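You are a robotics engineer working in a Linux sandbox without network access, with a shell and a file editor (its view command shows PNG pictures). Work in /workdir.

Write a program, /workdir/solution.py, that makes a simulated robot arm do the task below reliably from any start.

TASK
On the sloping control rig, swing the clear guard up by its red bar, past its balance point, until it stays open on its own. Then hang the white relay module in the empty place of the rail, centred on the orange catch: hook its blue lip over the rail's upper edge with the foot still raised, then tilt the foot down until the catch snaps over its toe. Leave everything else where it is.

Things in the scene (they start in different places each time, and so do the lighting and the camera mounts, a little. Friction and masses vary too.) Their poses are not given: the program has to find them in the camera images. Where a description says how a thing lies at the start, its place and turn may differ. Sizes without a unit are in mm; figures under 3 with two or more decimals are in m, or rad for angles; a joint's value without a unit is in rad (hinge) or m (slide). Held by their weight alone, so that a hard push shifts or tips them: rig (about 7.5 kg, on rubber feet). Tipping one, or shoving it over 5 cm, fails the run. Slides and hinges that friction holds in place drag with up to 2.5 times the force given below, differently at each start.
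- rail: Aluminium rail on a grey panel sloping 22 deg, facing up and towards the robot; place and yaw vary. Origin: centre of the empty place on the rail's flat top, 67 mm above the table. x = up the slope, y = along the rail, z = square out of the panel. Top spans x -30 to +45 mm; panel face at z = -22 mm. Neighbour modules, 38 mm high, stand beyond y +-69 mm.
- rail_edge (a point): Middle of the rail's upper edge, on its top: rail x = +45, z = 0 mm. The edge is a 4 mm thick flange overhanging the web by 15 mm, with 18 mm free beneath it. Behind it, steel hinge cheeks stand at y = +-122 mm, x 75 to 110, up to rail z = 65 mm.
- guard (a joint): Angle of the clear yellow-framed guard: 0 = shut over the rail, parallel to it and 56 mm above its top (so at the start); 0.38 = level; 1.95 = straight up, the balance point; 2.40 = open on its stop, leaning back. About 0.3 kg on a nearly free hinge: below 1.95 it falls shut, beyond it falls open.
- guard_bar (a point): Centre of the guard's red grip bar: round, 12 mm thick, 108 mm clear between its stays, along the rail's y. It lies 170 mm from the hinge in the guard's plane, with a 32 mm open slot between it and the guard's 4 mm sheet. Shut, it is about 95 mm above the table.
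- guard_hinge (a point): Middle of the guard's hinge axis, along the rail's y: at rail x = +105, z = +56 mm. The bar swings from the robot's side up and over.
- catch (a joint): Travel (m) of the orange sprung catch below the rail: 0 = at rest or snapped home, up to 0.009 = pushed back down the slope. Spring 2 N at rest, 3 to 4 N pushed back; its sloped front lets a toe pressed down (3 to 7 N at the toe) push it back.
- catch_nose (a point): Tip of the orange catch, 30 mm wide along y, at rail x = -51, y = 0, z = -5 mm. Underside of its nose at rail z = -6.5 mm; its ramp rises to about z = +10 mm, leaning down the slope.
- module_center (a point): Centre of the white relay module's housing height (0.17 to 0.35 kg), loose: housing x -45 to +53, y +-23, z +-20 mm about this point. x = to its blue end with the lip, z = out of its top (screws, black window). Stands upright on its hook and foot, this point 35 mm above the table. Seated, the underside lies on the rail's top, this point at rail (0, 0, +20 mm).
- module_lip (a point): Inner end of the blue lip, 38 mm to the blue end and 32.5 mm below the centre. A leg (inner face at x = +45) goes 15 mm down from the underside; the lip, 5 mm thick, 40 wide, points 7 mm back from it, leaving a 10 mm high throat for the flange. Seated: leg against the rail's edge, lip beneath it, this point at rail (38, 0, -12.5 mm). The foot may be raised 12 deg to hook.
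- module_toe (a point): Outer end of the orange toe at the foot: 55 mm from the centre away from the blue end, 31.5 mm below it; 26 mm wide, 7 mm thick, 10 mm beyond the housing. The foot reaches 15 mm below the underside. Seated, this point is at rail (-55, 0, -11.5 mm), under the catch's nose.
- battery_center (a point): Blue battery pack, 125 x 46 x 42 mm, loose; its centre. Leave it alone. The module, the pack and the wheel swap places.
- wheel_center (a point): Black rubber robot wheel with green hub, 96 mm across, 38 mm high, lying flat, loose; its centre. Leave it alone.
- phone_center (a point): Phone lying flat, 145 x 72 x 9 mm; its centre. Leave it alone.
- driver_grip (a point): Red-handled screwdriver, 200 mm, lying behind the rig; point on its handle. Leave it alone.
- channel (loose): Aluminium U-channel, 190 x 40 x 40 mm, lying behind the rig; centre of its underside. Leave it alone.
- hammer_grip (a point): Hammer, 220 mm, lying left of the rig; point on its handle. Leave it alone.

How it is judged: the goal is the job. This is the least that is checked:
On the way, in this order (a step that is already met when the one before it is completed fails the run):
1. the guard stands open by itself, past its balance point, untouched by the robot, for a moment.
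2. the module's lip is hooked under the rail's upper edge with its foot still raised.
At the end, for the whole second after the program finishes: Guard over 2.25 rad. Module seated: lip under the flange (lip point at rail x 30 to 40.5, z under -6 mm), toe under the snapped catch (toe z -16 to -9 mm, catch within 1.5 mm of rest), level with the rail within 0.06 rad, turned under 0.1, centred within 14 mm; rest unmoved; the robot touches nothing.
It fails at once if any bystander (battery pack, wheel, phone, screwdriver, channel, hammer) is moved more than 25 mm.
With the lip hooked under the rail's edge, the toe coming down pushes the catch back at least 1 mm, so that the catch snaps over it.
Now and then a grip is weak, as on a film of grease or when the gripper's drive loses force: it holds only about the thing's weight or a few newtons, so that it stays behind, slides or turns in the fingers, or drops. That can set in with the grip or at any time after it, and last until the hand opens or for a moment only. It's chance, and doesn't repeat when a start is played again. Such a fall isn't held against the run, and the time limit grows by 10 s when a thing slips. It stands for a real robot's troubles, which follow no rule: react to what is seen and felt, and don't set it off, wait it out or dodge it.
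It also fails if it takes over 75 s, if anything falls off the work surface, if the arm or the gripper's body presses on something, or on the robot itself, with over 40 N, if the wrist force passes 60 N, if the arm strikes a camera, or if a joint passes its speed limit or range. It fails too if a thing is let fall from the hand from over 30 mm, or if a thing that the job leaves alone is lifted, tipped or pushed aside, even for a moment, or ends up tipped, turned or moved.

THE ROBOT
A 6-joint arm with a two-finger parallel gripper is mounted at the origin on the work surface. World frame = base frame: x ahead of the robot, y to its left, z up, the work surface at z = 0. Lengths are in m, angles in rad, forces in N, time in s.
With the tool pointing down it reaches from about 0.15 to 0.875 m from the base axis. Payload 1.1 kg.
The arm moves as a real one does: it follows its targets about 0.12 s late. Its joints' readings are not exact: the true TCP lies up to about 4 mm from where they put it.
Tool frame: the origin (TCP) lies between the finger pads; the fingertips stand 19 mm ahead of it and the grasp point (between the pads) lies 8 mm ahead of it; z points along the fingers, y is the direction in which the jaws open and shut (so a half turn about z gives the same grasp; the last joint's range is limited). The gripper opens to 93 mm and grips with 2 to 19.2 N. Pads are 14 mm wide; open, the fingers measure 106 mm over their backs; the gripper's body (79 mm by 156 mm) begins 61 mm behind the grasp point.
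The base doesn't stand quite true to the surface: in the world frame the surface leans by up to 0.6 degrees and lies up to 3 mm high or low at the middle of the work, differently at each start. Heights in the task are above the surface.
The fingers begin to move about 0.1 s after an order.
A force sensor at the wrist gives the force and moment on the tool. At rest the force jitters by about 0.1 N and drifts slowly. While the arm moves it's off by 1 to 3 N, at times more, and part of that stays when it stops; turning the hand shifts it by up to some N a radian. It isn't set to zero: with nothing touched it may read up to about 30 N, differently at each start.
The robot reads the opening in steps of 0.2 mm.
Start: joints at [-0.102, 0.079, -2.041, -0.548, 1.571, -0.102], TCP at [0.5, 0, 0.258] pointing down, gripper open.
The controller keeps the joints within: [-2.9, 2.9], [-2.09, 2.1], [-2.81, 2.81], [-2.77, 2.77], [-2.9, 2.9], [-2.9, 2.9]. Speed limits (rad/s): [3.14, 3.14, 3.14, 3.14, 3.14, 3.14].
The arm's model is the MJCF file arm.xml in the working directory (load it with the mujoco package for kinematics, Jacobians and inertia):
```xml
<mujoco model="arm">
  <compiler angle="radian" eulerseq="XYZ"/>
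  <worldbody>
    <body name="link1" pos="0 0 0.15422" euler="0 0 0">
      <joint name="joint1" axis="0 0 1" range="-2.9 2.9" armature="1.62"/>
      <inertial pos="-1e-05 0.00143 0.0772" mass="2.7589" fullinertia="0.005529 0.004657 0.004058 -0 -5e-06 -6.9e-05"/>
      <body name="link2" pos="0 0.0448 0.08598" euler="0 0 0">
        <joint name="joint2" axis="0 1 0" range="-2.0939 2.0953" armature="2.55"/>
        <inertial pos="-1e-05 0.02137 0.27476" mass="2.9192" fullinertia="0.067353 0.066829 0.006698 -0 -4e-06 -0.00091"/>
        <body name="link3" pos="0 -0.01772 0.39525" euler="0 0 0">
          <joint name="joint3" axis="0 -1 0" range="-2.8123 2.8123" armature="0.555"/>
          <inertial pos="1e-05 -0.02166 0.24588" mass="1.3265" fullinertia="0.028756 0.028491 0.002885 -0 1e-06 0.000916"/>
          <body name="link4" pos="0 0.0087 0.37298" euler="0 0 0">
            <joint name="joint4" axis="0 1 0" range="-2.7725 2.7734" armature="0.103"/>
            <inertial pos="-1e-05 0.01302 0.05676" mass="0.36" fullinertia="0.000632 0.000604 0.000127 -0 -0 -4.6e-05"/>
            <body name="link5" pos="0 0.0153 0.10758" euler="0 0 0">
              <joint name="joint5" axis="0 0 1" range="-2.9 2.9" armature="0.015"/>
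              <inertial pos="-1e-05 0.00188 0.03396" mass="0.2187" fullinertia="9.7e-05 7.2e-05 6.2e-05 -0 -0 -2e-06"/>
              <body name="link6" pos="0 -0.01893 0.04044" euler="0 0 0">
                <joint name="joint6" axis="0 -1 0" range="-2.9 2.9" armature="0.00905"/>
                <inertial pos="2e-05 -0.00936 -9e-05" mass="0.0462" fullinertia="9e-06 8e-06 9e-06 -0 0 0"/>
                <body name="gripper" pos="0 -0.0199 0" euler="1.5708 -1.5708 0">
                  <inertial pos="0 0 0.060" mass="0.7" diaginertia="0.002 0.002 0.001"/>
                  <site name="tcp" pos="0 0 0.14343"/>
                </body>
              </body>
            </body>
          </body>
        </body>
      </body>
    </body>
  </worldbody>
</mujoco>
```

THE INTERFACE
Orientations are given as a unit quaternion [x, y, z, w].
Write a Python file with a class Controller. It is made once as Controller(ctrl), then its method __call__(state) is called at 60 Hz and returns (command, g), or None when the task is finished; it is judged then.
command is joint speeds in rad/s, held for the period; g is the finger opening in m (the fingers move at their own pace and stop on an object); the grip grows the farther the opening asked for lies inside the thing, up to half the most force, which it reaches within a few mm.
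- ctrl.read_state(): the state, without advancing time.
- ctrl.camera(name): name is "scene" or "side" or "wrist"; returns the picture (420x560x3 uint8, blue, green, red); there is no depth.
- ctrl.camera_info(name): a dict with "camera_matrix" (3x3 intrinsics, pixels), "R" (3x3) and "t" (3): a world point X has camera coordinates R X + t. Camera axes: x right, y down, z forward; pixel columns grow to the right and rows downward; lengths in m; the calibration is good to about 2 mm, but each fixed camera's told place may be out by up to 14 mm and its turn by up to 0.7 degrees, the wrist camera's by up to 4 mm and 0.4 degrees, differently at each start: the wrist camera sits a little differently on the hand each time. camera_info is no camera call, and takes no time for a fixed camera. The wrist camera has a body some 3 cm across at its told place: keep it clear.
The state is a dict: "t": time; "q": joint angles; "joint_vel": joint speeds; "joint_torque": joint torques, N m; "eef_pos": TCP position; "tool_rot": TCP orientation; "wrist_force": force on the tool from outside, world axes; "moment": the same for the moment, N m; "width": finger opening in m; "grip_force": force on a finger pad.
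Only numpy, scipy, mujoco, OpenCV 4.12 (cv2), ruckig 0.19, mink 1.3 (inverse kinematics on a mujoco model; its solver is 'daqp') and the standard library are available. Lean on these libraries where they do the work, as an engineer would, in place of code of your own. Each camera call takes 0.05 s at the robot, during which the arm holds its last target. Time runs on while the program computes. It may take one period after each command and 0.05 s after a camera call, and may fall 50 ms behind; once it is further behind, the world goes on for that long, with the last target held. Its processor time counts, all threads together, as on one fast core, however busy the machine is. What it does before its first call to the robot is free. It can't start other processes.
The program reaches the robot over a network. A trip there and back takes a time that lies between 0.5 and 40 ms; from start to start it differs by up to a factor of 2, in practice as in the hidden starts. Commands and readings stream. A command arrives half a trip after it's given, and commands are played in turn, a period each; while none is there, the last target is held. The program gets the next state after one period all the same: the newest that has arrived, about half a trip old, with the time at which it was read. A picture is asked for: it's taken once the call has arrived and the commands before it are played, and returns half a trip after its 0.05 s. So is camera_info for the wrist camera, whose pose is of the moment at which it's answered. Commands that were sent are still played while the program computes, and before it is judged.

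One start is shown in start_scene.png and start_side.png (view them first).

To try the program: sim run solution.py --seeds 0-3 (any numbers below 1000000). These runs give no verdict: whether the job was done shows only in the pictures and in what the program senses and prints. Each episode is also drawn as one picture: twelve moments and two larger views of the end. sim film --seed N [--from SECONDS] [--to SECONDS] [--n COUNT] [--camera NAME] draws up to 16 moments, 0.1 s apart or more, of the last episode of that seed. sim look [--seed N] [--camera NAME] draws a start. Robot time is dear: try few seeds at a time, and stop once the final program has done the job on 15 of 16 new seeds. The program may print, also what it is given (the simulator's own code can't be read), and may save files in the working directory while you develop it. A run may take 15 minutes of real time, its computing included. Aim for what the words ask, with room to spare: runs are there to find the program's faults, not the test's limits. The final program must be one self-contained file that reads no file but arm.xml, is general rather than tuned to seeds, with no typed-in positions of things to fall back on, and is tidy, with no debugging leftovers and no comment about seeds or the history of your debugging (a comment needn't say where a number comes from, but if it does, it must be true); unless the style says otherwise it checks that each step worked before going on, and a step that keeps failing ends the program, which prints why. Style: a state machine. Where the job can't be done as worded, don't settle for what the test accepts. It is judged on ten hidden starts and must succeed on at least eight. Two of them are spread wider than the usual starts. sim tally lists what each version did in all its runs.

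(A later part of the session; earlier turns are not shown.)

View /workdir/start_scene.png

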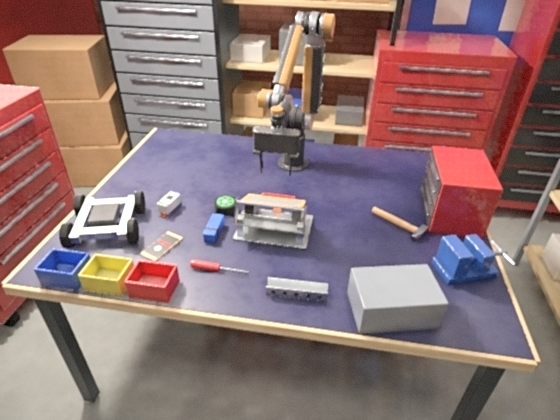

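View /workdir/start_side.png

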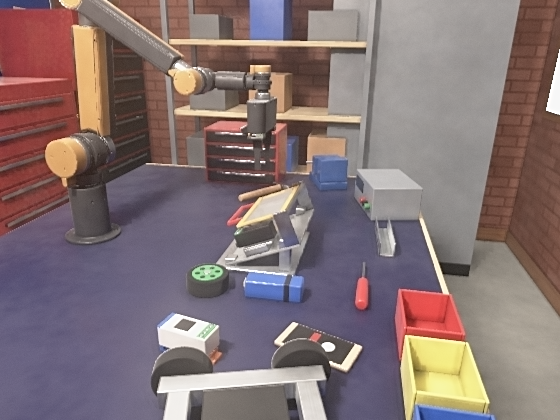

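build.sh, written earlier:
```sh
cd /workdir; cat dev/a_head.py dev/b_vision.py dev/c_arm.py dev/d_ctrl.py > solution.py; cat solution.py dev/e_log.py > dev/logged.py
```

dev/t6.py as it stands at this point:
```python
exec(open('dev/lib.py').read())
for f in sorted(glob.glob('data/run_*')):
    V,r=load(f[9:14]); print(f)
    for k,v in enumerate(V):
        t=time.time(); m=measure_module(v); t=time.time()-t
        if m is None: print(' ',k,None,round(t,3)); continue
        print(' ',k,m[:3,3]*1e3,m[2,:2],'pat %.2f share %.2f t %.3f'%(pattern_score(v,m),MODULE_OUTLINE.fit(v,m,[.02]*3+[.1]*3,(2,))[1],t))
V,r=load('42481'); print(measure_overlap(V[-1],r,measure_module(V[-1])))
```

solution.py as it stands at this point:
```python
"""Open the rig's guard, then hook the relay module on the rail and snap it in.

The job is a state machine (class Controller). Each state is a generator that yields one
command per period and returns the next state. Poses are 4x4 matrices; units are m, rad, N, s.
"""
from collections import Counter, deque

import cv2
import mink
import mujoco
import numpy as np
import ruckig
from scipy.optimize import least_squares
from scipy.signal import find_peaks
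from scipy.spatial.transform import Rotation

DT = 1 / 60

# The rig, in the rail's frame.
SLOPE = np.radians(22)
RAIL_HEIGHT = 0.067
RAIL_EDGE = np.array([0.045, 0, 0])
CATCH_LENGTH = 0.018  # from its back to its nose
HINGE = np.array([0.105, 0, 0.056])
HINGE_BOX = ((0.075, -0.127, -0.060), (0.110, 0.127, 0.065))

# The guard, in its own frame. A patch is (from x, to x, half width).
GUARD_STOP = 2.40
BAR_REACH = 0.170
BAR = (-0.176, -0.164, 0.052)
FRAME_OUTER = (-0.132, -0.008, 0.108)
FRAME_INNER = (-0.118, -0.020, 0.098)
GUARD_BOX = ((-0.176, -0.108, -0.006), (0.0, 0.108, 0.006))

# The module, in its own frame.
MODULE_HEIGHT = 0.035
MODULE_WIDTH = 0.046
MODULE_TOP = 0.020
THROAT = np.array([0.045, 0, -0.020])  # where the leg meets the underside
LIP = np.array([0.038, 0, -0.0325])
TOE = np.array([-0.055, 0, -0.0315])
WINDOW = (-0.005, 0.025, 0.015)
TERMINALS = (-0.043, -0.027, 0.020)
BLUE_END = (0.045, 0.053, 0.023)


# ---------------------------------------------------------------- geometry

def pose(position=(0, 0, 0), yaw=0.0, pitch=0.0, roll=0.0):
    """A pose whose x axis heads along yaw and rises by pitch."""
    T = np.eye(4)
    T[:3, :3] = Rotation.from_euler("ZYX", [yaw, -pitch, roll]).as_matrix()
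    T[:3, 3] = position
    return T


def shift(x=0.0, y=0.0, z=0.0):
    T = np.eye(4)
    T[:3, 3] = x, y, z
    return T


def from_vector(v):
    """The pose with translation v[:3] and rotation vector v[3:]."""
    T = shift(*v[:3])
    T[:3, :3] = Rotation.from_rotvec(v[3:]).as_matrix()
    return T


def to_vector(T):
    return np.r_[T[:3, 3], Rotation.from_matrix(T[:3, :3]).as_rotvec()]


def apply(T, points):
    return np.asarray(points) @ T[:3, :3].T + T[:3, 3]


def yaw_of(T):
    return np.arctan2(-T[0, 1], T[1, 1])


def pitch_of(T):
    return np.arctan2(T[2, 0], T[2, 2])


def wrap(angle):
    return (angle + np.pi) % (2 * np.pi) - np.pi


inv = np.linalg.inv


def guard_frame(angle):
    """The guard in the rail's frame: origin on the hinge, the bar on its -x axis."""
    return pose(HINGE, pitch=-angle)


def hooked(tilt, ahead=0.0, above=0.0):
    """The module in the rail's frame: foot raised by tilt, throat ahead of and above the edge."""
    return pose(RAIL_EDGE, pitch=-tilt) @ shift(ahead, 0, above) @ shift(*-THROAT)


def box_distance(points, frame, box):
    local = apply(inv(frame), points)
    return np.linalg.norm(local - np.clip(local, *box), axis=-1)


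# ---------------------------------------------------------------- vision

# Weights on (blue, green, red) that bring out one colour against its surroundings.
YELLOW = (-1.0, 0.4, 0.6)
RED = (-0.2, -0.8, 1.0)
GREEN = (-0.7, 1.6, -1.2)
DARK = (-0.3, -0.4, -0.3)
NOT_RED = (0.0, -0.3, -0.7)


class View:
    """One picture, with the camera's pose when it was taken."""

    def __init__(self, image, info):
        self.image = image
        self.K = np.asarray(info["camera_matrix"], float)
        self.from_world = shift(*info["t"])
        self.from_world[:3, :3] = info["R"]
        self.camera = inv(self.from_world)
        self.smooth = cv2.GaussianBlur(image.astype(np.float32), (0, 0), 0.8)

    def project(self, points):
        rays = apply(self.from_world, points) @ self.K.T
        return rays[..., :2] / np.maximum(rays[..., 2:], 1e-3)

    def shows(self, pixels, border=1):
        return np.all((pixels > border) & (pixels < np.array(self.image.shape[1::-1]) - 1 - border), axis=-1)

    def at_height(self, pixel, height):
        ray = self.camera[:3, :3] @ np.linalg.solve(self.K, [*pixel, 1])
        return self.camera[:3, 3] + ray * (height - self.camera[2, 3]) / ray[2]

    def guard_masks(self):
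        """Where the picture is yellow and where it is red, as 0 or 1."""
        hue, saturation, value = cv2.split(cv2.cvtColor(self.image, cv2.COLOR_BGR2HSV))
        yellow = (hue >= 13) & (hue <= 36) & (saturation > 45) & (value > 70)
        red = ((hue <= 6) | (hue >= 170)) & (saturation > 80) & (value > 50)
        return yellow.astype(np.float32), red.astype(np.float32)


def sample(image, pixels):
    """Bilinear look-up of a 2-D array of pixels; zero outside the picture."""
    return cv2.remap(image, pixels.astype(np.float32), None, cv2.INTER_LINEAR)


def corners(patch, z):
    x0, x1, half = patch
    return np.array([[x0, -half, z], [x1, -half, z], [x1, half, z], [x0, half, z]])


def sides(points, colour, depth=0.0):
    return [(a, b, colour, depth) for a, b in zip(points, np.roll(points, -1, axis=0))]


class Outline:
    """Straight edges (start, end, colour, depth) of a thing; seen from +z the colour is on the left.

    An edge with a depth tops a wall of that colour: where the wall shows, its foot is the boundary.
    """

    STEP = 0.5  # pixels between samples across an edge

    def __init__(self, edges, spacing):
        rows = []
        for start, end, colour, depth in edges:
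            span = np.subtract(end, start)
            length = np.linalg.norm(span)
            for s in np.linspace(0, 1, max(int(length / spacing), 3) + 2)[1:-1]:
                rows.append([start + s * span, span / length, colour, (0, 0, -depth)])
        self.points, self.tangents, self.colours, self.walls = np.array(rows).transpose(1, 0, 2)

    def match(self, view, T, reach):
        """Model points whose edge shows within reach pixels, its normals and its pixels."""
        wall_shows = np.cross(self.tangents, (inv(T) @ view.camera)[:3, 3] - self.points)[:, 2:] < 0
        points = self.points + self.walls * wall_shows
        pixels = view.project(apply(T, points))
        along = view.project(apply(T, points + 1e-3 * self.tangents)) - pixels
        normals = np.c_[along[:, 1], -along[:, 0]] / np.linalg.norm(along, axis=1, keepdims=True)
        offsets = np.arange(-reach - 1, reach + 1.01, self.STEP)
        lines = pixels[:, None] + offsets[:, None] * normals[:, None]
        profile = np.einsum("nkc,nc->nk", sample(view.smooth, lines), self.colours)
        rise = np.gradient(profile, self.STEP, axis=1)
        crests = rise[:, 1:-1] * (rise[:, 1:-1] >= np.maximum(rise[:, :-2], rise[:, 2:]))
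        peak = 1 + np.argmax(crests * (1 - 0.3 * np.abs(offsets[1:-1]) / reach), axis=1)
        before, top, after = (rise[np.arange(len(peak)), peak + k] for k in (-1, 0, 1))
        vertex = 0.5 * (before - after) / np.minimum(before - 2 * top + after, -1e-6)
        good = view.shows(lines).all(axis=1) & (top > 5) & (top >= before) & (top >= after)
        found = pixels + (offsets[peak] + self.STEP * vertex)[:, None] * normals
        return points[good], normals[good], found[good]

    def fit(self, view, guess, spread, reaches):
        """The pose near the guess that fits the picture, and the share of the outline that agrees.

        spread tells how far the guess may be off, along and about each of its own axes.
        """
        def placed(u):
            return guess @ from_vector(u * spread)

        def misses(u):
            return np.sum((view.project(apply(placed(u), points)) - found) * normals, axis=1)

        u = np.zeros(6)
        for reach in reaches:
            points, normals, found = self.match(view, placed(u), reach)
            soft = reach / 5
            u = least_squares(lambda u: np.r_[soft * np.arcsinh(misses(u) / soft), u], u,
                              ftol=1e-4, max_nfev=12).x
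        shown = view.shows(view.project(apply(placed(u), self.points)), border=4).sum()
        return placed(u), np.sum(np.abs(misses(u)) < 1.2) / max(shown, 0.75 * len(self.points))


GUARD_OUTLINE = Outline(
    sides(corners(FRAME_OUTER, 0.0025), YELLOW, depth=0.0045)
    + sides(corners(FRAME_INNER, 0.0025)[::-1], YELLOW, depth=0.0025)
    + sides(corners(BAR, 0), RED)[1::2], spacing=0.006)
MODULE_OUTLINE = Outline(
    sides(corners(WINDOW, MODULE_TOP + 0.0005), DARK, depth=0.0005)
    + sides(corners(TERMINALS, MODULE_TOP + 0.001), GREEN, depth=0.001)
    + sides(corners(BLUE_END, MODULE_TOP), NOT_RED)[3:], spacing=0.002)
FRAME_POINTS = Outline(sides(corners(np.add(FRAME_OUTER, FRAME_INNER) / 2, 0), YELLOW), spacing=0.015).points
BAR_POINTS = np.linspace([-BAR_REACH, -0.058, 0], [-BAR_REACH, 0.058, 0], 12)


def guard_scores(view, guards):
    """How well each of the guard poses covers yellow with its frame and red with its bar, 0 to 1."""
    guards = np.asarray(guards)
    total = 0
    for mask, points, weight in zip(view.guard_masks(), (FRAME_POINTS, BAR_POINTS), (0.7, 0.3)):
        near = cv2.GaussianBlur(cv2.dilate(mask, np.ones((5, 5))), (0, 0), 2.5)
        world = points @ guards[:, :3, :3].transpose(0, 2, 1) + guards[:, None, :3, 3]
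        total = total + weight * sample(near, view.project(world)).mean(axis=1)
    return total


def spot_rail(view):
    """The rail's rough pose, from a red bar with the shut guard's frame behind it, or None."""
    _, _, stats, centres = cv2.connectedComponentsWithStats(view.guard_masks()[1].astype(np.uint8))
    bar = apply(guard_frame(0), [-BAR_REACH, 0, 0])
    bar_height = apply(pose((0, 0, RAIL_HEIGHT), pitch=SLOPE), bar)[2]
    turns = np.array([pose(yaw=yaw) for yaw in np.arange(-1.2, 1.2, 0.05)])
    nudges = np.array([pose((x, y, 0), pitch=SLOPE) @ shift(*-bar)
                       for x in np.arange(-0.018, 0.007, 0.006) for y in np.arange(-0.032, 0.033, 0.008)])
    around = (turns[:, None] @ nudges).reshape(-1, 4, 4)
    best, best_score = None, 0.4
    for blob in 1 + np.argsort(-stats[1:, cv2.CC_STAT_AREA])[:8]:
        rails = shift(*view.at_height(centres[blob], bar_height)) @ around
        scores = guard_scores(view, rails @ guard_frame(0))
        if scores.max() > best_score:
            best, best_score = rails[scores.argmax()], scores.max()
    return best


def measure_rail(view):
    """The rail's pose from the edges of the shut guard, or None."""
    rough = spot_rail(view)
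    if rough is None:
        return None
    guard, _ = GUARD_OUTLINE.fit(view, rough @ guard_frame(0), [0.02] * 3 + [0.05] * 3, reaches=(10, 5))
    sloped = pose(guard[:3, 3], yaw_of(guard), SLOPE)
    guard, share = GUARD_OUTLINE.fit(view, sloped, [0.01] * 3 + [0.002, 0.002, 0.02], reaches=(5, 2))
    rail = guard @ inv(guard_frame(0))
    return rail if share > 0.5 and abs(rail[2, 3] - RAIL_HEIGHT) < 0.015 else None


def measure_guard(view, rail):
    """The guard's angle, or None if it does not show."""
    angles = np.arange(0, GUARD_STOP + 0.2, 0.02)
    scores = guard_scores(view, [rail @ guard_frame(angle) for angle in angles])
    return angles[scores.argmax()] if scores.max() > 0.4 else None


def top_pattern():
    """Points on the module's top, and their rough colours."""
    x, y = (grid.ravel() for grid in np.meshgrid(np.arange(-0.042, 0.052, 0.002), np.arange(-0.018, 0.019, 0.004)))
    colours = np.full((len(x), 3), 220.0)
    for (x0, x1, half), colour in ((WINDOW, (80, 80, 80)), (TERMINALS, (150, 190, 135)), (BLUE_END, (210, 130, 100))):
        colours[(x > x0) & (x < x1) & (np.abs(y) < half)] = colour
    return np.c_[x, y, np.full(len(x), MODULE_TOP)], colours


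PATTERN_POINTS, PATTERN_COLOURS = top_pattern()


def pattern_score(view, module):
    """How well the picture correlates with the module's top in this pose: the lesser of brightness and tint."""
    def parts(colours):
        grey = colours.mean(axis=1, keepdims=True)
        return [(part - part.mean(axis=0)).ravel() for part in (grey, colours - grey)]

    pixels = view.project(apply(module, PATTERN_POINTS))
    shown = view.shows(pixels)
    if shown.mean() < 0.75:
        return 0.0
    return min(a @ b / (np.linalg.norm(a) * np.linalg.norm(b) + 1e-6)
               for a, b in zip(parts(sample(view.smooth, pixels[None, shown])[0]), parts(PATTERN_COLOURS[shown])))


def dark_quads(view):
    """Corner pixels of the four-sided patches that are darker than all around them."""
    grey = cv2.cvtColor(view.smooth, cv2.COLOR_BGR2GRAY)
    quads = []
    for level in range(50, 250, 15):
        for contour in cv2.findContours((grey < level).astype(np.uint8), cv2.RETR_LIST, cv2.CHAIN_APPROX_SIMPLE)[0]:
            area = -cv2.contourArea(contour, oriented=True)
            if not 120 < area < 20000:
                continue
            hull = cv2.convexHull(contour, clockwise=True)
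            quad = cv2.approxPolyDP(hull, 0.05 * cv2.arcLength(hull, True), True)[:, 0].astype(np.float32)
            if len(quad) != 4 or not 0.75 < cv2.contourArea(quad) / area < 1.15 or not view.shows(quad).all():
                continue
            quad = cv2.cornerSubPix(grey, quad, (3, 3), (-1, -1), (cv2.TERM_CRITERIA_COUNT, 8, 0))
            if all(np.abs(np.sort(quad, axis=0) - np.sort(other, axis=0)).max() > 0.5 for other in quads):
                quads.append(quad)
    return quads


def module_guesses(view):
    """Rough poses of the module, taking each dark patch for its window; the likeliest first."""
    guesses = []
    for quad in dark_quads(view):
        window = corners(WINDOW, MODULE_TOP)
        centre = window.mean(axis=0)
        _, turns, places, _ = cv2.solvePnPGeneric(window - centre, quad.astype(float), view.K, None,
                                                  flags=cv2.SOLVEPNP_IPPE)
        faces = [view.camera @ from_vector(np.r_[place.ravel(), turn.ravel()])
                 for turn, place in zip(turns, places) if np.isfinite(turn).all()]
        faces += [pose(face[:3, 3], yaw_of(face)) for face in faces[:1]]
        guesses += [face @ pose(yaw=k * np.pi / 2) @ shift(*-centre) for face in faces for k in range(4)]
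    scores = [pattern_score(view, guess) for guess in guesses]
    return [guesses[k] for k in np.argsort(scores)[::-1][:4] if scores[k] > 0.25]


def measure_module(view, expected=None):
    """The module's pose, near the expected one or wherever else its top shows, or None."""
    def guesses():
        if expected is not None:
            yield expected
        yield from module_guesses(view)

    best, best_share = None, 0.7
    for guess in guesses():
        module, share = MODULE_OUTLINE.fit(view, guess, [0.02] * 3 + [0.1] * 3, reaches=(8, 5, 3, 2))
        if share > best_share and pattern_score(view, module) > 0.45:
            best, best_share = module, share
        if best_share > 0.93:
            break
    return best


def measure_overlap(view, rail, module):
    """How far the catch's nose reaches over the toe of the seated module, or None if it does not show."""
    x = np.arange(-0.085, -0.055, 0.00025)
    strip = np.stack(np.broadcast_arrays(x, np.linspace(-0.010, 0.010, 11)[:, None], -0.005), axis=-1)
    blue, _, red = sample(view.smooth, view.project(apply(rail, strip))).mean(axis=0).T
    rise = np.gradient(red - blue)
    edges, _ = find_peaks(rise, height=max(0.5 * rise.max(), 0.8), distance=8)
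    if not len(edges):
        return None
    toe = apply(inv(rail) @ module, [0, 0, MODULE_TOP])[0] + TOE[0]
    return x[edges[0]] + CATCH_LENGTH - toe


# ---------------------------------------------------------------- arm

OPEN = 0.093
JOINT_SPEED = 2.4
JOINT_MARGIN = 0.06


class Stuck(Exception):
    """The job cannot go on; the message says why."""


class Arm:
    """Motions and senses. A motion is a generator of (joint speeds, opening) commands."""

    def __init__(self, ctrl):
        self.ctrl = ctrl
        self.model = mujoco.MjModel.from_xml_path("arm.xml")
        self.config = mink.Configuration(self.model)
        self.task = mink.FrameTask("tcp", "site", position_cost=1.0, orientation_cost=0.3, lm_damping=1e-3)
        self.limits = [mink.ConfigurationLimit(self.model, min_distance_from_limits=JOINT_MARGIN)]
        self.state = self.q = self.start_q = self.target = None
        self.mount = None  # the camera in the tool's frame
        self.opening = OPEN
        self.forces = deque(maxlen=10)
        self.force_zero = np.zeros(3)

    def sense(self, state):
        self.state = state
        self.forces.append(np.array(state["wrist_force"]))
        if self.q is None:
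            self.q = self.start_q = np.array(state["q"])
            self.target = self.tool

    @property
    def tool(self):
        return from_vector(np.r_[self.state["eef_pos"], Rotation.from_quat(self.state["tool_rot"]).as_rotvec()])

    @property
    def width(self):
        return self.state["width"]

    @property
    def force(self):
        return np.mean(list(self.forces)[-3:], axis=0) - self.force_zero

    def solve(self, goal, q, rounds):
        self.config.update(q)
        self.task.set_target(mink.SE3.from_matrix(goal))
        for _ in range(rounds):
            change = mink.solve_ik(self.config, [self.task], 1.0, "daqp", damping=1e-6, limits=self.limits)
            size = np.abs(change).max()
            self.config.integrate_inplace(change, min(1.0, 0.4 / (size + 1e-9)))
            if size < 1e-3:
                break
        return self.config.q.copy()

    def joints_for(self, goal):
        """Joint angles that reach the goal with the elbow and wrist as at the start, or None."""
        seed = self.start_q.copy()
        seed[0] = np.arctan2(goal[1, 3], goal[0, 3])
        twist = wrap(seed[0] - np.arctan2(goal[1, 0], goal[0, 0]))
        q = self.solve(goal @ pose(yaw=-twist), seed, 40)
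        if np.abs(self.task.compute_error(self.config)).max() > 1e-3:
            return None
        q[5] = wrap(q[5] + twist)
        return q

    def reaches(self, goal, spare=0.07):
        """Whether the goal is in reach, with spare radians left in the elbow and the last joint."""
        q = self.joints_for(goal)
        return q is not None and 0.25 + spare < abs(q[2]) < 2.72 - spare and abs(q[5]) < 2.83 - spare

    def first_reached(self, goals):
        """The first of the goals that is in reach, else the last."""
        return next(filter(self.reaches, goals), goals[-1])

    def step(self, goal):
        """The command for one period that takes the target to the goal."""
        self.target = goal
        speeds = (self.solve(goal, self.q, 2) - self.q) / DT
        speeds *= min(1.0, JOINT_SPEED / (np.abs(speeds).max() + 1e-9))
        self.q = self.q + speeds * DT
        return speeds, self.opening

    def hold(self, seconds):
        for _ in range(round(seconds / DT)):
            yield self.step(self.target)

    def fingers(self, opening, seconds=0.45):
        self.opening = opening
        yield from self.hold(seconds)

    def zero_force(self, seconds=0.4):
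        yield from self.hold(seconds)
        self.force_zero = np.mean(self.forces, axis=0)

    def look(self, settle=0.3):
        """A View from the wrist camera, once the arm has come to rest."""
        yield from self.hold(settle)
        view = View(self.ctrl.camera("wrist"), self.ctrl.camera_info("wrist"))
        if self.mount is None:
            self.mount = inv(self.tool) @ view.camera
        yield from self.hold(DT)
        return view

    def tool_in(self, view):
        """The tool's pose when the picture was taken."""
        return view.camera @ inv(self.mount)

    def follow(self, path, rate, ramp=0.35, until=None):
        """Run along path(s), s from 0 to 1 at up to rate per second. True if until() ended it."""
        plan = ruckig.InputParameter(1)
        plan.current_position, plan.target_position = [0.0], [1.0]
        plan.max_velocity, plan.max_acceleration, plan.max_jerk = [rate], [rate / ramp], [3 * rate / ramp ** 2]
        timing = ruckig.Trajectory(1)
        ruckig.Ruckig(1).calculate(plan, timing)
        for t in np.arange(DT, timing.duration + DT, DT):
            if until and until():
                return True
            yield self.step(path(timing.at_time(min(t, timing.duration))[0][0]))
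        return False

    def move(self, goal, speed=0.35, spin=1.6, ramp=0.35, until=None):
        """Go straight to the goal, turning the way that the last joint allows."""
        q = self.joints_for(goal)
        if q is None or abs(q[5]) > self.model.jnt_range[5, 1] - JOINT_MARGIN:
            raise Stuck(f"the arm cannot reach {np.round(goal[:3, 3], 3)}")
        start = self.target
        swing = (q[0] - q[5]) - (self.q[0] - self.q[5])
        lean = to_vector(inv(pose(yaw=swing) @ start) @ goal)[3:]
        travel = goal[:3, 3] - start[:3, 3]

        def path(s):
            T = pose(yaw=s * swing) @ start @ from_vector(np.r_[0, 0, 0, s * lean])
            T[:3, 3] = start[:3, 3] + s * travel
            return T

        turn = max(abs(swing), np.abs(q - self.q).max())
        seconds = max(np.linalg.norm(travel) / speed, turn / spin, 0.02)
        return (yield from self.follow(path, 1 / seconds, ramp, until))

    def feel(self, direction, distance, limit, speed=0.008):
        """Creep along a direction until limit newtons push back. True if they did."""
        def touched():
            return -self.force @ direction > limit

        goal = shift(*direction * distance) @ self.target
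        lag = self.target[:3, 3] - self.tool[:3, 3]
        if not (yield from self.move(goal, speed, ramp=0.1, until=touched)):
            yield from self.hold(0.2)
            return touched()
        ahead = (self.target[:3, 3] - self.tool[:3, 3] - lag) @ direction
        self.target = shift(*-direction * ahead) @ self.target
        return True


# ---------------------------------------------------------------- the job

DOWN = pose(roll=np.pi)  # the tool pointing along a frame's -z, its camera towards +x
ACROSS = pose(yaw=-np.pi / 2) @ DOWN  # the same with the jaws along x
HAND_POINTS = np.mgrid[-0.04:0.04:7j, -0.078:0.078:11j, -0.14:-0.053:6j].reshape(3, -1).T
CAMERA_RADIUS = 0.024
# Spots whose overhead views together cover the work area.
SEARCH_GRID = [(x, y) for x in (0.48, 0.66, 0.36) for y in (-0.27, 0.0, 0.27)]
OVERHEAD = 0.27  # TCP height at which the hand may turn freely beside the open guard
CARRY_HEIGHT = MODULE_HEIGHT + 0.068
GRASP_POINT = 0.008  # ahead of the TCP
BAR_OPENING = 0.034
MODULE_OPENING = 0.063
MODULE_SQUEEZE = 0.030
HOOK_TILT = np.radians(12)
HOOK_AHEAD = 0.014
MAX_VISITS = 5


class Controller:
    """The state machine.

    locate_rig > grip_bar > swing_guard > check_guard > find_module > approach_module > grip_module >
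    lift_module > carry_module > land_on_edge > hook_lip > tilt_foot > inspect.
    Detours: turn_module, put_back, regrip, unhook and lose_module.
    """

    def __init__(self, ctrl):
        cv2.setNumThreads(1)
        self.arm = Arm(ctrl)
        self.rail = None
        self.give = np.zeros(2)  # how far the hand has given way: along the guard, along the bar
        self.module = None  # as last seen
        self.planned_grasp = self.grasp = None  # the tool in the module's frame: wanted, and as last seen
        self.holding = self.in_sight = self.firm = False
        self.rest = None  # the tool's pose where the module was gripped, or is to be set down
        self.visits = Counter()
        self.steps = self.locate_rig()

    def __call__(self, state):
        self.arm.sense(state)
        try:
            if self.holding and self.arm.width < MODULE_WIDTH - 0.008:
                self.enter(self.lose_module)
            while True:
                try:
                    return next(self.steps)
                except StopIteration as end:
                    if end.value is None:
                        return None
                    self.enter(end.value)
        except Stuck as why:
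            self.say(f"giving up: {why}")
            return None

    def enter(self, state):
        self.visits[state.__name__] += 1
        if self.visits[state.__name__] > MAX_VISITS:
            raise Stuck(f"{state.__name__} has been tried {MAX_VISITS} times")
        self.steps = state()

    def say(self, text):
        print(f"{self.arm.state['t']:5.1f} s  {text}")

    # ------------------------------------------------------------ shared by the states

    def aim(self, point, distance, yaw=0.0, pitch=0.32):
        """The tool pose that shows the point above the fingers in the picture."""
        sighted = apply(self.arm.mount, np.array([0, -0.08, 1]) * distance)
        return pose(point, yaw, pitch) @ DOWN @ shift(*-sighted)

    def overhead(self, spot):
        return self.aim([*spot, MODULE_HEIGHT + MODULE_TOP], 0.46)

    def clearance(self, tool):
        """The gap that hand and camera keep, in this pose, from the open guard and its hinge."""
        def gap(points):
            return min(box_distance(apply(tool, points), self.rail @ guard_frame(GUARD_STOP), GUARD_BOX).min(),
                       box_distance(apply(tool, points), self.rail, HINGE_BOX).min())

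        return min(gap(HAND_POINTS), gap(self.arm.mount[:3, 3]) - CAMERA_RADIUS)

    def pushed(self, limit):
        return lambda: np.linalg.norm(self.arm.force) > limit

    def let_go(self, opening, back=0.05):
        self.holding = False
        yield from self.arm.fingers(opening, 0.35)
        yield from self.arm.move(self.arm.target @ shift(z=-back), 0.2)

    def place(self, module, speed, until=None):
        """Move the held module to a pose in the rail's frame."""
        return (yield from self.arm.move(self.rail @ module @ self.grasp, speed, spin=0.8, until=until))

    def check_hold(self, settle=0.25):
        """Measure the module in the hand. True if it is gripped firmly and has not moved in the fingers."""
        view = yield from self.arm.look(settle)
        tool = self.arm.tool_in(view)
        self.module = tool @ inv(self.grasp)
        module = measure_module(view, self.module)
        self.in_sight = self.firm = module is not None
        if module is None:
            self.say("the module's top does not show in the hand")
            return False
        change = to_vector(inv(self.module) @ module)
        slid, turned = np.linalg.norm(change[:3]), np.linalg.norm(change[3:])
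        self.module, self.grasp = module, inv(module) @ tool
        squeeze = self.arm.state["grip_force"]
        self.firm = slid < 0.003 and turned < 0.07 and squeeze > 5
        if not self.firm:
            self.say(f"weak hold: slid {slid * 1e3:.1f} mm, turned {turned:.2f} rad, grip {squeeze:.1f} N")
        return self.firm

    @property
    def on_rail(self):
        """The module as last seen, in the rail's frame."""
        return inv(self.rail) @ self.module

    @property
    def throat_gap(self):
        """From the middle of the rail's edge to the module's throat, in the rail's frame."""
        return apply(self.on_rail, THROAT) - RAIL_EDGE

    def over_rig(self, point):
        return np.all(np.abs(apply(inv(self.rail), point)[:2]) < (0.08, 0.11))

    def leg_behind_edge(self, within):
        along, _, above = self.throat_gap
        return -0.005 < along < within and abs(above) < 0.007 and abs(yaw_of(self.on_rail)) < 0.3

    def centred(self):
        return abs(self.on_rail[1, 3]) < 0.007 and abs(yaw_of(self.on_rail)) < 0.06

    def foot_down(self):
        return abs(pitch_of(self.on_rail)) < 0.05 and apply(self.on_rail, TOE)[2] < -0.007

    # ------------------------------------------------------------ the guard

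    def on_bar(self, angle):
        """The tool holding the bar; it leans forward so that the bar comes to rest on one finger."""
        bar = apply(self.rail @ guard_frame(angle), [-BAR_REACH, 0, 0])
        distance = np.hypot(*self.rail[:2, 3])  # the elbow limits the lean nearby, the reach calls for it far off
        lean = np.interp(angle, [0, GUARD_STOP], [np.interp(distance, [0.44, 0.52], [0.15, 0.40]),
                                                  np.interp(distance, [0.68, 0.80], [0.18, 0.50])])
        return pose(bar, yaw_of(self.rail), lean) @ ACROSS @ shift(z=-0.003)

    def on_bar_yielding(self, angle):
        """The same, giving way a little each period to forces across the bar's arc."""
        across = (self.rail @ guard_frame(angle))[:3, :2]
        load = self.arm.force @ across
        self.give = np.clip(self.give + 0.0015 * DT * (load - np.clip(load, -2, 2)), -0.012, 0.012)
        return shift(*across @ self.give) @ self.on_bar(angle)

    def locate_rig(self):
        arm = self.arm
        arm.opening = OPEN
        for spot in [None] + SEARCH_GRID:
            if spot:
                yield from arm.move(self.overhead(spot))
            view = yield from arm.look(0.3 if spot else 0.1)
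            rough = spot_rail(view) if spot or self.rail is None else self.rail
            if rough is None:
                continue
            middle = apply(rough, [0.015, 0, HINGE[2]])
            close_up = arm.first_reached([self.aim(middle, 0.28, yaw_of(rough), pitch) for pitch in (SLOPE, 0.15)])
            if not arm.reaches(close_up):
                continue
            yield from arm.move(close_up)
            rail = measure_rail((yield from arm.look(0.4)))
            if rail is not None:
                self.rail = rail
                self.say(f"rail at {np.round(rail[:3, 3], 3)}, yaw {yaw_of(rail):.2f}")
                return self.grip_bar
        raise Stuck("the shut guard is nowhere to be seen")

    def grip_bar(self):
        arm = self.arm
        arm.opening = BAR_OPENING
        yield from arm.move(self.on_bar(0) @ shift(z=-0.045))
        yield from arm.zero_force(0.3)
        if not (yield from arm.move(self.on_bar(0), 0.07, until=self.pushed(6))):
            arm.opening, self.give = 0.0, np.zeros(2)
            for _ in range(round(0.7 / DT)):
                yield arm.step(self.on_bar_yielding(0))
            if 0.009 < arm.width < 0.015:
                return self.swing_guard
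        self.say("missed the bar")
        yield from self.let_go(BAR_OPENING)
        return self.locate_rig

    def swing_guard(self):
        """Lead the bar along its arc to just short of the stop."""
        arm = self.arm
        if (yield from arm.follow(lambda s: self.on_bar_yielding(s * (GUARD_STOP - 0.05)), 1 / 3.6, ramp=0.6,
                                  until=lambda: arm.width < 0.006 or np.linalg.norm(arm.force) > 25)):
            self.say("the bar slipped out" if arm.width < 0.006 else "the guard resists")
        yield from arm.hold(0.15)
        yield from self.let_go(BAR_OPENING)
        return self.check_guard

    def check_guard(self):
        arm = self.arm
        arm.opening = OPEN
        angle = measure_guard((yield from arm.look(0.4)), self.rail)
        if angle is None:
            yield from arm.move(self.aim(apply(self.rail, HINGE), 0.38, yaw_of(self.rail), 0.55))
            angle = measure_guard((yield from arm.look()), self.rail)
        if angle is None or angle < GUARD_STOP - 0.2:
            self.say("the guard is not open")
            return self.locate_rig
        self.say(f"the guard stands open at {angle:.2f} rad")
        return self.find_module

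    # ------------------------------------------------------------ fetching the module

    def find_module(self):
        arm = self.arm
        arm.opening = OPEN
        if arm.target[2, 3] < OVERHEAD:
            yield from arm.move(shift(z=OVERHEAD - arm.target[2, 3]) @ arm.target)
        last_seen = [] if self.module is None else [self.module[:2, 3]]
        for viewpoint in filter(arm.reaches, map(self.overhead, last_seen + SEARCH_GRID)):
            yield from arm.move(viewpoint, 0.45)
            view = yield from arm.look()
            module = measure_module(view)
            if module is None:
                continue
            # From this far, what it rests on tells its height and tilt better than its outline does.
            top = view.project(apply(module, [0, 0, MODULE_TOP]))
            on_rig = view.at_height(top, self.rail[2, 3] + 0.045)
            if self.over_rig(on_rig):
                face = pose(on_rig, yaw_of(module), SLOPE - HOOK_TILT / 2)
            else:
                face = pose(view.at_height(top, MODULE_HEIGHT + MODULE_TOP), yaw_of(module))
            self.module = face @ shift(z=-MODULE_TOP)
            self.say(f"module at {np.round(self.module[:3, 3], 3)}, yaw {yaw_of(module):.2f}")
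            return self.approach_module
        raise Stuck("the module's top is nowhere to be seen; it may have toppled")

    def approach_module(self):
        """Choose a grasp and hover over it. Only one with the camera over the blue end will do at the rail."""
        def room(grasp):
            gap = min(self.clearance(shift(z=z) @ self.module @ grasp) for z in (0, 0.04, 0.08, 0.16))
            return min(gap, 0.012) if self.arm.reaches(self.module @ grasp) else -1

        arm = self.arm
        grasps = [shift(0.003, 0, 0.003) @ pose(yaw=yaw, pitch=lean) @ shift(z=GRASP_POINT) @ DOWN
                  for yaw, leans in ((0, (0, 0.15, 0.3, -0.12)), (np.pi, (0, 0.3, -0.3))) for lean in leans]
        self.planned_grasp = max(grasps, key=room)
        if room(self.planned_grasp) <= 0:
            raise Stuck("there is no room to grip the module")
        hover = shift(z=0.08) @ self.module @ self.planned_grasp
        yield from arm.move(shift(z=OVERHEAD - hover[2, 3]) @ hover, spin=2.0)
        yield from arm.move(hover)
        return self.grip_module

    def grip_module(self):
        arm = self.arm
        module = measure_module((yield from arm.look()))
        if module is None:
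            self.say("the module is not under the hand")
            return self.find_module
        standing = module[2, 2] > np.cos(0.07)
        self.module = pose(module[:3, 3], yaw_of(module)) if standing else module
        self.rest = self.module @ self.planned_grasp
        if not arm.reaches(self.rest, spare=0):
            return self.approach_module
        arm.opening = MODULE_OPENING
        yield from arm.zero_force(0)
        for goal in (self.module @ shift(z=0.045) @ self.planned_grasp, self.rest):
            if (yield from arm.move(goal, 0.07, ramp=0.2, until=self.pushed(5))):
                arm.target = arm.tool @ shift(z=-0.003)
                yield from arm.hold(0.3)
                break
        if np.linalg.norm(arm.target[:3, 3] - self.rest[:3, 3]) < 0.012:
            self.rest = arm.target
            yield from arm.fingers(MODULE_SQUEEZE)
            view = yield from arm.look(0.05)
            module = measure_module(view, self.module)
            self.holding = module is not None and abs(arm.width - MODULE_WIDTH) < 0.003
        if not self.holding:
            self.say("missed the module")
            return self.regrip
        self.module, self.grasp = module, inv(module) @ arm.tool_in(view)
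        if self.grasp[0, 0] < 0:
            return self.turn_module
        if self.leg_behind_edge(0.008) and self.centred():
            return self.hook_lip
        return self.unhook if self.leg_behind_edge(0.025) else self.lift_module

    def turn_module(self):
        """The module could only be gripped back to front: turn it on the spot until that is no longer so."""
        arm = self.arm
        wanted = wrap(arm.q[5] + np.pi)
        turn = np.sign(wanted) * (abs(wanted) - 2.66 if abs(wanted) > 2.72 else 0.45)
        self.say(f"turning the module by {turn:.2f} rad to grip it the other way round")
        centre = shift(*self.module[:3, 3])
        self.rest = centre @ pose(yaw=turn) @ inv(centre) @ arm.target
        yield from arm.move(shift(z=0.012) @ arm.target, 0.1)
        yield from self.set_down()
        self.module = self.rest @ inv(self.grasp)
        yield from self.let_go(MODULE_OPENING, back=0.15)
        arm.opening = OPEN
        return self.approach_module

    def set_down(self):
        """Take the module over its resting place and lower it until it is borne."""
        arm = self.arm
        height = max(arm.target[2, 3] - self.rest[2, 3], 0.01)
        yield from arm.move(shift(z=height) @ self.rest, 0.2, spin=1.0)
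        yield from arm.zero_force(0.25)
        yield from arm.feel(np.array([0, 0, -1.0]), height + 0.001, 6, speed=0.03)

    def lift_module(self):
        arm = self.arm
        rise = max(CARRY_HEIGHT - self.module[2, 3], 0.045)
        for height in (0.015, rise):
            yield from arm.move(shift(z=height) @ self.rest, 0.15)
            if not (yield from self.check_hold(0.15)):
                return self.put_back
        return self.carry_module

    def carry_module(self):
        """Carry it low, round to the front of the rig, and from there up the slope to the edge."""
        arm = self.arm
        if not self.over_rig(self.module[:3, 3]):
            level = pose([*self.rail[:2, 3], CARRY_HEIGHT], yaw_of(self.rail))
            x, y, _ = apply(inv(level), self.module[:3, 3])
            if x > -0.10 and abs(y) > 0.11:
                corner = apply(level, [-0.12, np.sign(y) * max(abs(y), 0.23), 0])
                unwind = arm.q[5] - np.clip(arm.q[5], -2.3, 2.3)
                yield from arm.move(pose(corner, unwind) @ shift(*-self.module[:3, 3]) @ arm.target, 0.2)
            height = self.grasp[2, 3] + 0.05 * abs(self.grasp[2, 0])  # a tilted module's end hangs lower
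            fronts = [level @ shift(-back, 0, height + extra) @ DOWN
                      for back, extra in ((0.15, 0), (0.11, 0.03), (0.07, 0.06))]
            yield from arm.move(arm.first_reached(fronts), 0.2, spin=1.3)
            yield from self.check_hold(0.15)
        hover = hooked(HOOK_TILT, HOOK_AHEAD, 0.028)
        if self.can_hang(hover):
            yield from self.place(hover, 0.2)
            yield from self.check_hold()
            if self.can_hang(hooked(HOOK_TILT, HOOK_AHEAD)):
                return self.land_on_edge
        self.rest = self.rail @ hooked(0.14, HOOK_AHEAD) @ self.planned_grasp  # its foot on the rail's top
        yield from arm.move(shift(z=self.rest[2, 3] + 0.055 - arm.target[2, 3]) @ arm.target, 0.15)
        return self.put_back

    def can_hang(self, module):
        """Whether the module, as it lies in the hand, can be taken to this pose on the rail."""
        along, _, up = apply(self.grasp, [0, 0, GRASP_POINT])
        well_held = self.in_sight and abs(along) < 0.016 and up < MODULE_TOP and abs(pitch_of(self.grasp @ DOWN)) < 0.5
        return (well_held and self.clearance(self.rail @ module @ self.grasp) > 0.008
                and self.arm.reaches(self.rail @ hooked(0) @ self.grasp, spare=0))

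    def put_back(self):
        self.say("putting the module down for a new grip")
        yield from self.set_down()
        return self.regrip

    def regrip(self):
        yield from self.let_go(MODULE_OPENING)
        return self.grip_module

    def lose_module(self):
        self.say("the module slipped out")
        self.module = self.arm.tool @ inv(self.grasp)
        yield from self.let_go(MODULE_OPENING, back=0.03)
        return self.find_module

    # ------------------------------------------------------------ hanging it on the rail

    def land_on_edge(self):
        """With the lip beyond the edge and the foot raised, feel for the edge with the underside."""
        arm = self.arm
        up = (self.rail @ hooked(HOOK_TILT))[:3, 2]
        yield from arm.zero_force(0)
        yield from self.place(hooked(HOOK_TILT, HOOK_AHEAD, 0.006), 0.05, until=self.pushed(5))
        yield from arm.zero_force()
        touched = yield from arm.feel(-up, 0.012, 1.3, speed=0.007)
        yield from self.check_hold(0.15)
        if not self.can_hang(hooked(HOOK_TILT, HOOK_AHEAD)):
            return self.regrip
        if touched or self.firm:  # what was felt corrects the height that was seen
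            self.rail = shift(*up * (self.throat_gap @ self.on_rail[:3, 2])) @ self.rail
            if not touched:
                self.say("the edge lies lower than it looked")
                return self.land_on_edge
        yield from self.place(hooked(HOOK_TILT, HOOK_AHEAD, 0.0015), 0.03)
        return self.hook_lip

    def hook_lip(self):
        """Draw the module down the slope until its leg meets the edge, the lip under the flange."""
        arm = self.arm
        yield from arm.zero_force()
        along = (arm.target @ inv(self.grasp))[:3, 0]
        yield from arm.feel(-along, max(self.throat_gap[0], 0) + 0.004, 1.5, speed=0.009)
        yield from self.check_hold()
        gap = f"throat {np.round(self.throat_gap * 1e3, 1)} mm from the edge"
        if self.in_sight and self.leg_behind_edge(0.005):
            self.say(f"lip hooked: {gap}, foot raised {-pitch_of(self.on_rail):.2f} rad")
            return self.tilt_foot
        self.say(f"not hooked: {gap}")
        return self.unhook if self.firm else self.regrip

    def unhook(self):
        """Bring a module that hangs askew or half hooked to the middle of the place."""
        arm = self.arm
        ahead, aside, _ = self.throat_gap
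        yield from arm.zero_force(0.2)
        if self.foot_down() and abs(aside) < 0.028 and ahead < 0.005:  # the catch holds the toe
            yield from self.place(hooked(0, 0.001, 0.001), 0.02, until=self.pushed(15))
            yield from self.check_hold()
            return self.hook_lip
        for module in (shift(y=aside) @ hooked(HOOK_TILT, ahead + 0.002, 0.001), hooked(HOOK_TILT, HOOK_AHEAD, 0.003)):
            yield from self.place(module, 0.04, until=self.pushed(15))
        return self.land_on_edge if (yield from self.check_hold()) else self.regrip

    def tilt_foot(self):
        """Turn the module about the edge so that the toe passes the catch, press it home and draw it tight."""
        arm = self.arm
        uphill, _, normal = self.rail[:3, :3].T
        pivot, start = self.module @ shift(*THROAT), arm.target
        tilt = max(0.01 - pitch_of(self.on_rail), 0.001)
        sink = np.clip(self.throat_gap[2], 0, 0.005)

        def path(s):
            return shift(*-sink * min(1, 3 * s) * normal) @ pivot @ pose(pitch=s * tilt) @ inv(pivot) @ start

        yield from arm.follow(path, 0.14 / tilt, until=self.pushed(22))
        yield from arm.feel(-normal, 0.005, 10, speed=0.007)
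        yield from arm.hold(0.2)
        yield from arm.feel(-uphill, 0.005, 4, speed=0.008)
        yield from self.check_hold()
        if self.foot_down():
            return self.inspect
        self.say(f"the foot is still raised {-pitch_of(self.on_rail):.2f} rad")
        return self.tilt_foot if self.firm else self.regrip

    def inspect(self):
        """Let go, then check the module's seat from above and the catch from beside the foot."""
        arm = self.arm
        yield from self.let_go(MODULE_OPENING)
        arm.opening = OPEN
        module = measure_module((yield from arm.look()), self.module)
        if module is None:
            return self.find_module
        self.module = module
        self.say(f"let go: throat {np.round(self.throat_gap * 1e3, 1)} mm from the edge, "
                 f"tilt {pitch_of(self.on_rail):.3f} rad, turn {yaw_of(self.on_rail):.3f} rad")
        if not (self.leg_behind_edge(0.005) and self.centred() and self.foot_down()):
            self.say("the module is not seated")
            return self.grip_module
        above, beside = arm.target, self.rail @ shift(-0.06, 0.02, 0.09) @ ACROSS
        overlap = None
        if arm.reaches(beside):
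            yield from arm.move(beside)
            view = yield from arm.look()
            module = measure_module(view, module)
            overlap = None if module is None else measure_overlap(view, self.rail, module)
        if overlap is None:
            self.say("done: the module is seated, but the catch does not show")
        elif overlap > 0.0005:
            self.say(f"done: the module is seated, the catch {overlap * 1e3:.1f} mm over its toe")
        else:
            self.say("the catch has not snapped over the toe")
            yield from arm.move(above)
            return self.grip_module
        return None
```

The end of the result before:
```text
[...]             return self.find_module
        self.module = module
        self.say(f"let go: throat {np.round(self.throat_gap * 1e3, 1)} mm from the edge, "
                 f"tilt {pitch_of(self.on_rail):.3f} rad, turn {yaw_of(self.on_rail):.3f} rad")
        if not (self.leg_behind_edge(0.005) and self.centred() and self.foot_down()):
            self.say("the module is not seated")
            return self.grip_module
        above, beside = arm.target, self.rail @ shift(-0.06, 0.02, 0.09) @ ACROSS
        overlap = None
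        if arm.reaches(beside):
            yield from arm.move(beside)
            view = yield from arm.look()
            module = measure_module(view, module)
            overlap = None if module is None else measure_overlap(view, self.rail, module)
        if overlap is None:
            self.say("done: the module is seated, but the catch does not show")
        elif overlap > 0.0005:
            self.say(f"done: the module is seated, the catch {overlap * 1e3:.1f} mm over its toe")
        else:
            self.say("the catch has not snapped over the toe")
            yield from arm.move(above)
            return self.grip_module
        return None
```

```bash
cd /workdir; cat > dev/t10.py <<'E'
exec(open('dev/lib.py').read())
for f in sorted(glob.glob('data/run_*')):
    sh,log,r=pickle.load(open(f,'rb')); R=r[:3,:3]
    g=np.array([l[0]['grip_force'] for l in log]); e=np.where(g>5)[0][-1]
    F=np.array([l[2]@R for l in log[e-110:e]]); X=np.array([(l[0]['eef_pos']-r[:3,3])@R*1e3 for l in log[e-110:e]])
    k=50+F[50:,0].argmax(); j=F[:k,2].argmax()
    print(f,'press F',F[j],'pull F',F[k],'moved x %.1f'%(X[k,0]-X[j,0]),'at release',F[-1],'dx %.1f'%(X[-1,0]-X[k,0]))
E
python dev/t10.py
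```

```text
data/run_07033.pkl press F [-2.61 -0.19 11.53] pull F [ 5.02 -0.43  3.4 ] moved x -1.9 at release [ 2.95 -0.27  8.55] dx 0.1
data/run_15712.pkl press F [-2.14 -2.51 12.08] pull F [5.44 0.27 5.17] moved x -1.3 at release [ 2.28 -2.37 14.81] dx 0.1
data/run_16006.pkl press F [-3.54 -0.74 12.19] pull F [6.89 0.78 3.44] moved x -0.9 at release [ 1.66 -0.76 12.92] dx 0.1
data/run_21752.pkl press F [-2.07  1.21 12.65] pull F [ 5.63 -0.31  5.54] moved x -2.0 at release [ 1.5   1.22 13.79] dx 0.1
data/run_27526.pkl press F [-3.12 -2.28 12.56] pull F [ 6.11 -0.65  3.29] moved x -0.3 at release [ 6.11 -0.65  3.29] dx 0.0
data/run_30065.pkl press F [-1.42 -0.58 10.15] pull F [5.02 0.62 5.84] moved x -2.5 at release [ 3.04  0.35 11.8 ] dx 0.1
data/run_42481.pkl press F [-2.77  0.48 12.46] pull F [ 6.04 -0.01 -0.77] moved x -1.3 at release [2.12 1.16 8.72] dx 0.2
data/run_60154.pkl press F [-2.5  -1.67 15.23] pull F [ 5.49 -0.1   6.31] moved x -1.4 at release [ 0.73 -1.09 18.17] dx 0.1
data/run_60671.pkl press F [-2.41 -0.1  10.9 ] pull F [ 5.35  0.28 -0.45] moved x -1.4 at release [ 4.66  0.08 -0.31] dx 0.1
data/run_70905.pkl press F [-2.63  1.87 12.22] pull F [ 5.25 -0.36 -0.56] moved x -1.8 at release [2.88 1.45 6.83] dx 0.2
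data/run_76535.pkl press F [-1.93 -1.02 10.87] pull F [5.17 0.25 4.46] moved x -2.4 at release [ 1.75 -0.46 11.02] dx 0.1
data/run_82537.pkl press F [-2.06 -1.97 10.78] pull F [4.82 0.46 3.89] moved x -2.2 at release [ 3.63 -1.44 10.15] dx 0.1
data/run_89290.pkl press F [-2.46  1.09 11.28] pull F [ 5.38 -0.65  4.09] moved x -1.8 at release [ 2.38  0.86 11.38] dx 0.1
data/run_95257.pkl press F [-0.09 -0.03  0.33] pull F [ 2.25  0.21 -0.51] moved x -9.9 at release [1.44 0.07 0.5 ] dx 0.0
data/run_95438.pkl press F [-2.52 -0.01 11.67] pull F [ 5.5  -0.19  1.53] moved x -0.7 at release [ 2.1  -0.44 11.32] dx 0.2
data/run_98295.pkl press F [-0.49 -0.88 10.6 ] pull F [5.33 0.33 4.76] moved x -1.6 at release [ 2.86 -0.82 12.68] dx 0.1
```

```bash
cd /workdir; python - <<'E'
exec(open('dev/ed.py').read())
e=Ed('d_ctrl.py')
e.rep("""        yield from arm.hold(0.2)
        yield from arm.feel(-uphill""","""        yield from arm.move(shift(*0.001 * normal) @ arm.target, 0.01, ramp=0.1)  # or friction would pass for the edge
        yield from arm.feel(-uphill""")
Ed('a_head.py').rep("LIP = np.array([0.038, 0, -0.0325])\n","")
E
sh dev/build.sh; md5sum solution.py; sim run solution.py --seeds 100-107
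```

```text
23cf9045575dd5e33a4eff5165995836  solution.py
seed 100: ran (40.08 s)
  peaks (forces smoothed over 0.04 s; joint_speed as a share of its limit): {'wrist_N': 10.98, 'joint_speed': 0.55}
  printed:
      1.7 s  rail at [0.472 0.194 0.07 ], yaw -0.10
     11.4 s  the guard stands open at 2.40 rad
     13.9 s  module at [ 0.507 -0.307  0.035], yaw 1.32
     25.0 s  weak hold: slid 4.0 mm, turned 0.03 rad, grip 9.6 N
     32.3 s  lip hooked: throat [1.7 0.1 2.1] mm from the edge, foot raised 0.21 rad
     36.9 s  let go: throat [ 0.6 -0.1 -0.2] mm from the edge, tilt 0.025 rad, turn -0.000 rad
     38.8 s  done: the module is seated, the catch 2.3 mm over its toe
seed 101: ran (37.95 s, 0.1 s of it while the program computed)
  peaks (forces smoothed over 0.04 s; joint_speed as a share of its limit): {'wrist_N': 11.17, 'joint_speed': 0.58}
  printed:
      1.5 s  rail at [0.561 0.073 0.069], yaw 0.19
     11.2 s  the guard stands open at 2.38 rad
     13.4 s  module at [ 0.451 -0.27   0.035], yaw 1.82
     29.8 s  lip hooked: throat [ 2.3 -0.1  2. ] mm from the edge, foot raised 0.21 rad
     34.8 s  let go: throat [-0.1 -0.5 -2.5] mm from the edge, tilt 0.020 rad, turn -0.003 rad
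     36.6 s  done: the module is seated, the catch 2.7 mm over its toe
seed 102: ran (38.58 s, 0.13 s of it while the program computed)
  peaks (forces smoothed over 0.04 s; joint_speed as a share of its limit): {'wrist_N': 11.14, 'joint_speed': 0.65}
  printed:
      1.6 s  rail at [0.496 0.078 0.065], yaw 0.04
     11.3 s  the guard stands open at 2.36 rad
     13.7 s  module at [ 0.569 -0.177  0.035], yaw -1.31
     31.0 s  lip hooked: throat [ 1.  -0.1  2. ] mm from the edge, foot raised 0.21 rad
     35.4 s  let go: throat [ 0.9 -0.2  0.6] mm from the edge, tilt 0.026 rad, turn 0.001 rad
     37.3 s  done: the module is seated, the catch 2.0 mm over its toe
seed 103: ran (39.35 s, 0.07 s of it while the program computed)
  peaks (forces smoothed over 0.04 s; joint_speed as a share of its limit): {'wrist_N': 10.89, 'joint_speed': 0.66}
  printed:
      1.6 s  rail at [0.493 0.107 0.067], yaw 0.32
     11.2 s  the guard stands open at 2.36 rad
     13.5 s  module at [ 0.475 -0.302  0.035], yaw -2.98
     31.5 s  lip hooked: throat [ 1.5 -0.1  2.3] mm from the edge, foot raised 0.21 rad
     36.2 s  let go: throat [ 0.1 -0.4 -1.5] mm from the edge, tilt 0.021 rad, turn 0.000 rad
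     38.0 s  done: the module is seated, the catch 2.6 mm over its toe
seed 104: ran (43.2 s)
  peaks (forces smoothed over 0.04 s; joint_speed as a share of its limit): {'wrist_N': 10.19, 'joint_speed': 0.56}
  printed:
      1.5 s  rail at [0.546 0.08  0.071], yaw 0.32
     11.2 s  the guard stands open at 2.40 rad
     13.3 s  module at [ 0.641 -0.121  0.035], yaw -0.95
     18.9 s  weak hold: slid 3.5 mm, turned 0.00 rad, grip 9.6 N
     18.9 s  putting the module down for a new grip
     35.6 s  lip hooked: throat [ 2.  -0.1  2.5] mm from the edge, foot raised 0.20 rad
     40.1 s  let go: throat [ 0.4 -0.4 -0.5] mm from the edge, tilt 0.023 rad, turn 0.000 rad
     41.9 s  done: the module is seated, the catch 1.7 mm over its toe
seed 105: ran (37.18 s)
  peaks (forces smoothed over 0.04 s; joint_speed as a share of its limit): {'wrist_N': 10.35, 'joint_speed': 0.57}
  printed:
      1.5 s  rail at [0.62  0.099 0.074], yaw 0.15
     11.2 s  the guard stands open at 2.36 rad
     13.5 s  module at [ 0.473 -0.347  0.035], yaw 0.17
     29.5 s  lip hooked: throat [ 1.8 -0.1  2.1] mm from the edge, foot raised 0.21 rad
     34.0 s  let go: throat [ 0.7 -0.1  0.4] mm from the edge, tilt 0.023 rad, turn 0.000 rad
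     35.9 s  done: the module is seated, the catch 2.1 mm over its toe
seed 106: ran (47.61 s)
  peaks (forces smoothed over 0.04 s; joint_speed as a share of its limit): {'wrist_N': 10.92, 'joint_speed': 0.64}
  printed:
      1.5 s  rail at [0.591 0.074 0.072], yaw 0.12
     11.2 s  the guard stands open at 2.36 rad
     13.4 s  module at [ 0.521 -0.302  0.035], yaw 2.63
     17.9 s  turning the module by 0.39 rad to grip it the other way round
     39.6 s  lip hooked: throat [ 3.  -0.2  1.9] mm from the edge, foot raised 0.21 rad
     44.5 s  let go: throat [ 1.  -0.1 -0.5] mm from the edge, tilt 0.032 rad, turn -0.000 rad
     46.3 s  done: the module is seated, the catch 3.1 mm over its toe
seed 107: ran (39.18 s, 0.13 s of it while the program computed)
  peaks (forces smoothed over 0.04 s; joint_speed as a share of its limit): {'wrist_N': 14.31, 'joint_speed': 0.66}
  printed:
      1.6 s  rail at [0.544 0.12  0.069], yaw 0.26
     11.2 s  the guard stands open at 2.38 rad
     13.5 s  module at [ 0.423 -0.278  0.035], yaw -2.35
     25.5 s  putting the module down for a new grip
     33.3 s  lip hooked: throat [-0.8 -3.5 -1.3] mm from the edge, foot raised -0.02 rad
     36.0 s  let go: throat [-0.8 -4.1 -2.8] mm from the edge, tilt 0.019 rad, turn 0.002 rad
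     37.9 s  done: the module is seated, the catch 2.3 mm over its toe
seed 100 drawn, picture: /workdir/pics/film_46_100.png
seed 101 drawn, picture: /workdir/pics/film_46_101.png
seed 102 drawn, picture: /workdir/pics/film_46_102.png
seed 103 drawn, picture: /workdir/pics/film_46_103.png
seed 104 drawn, picture: /workdir/pics/film_46_104.png
seed 105 drawn, picture: /workdir/pics/film_46_105.png
seed 106 drawn, picture: /workdir/pics/film_46_106.png
seed 107 drawn, picture: /workdir/pics/film_46_107.png
8 run
```

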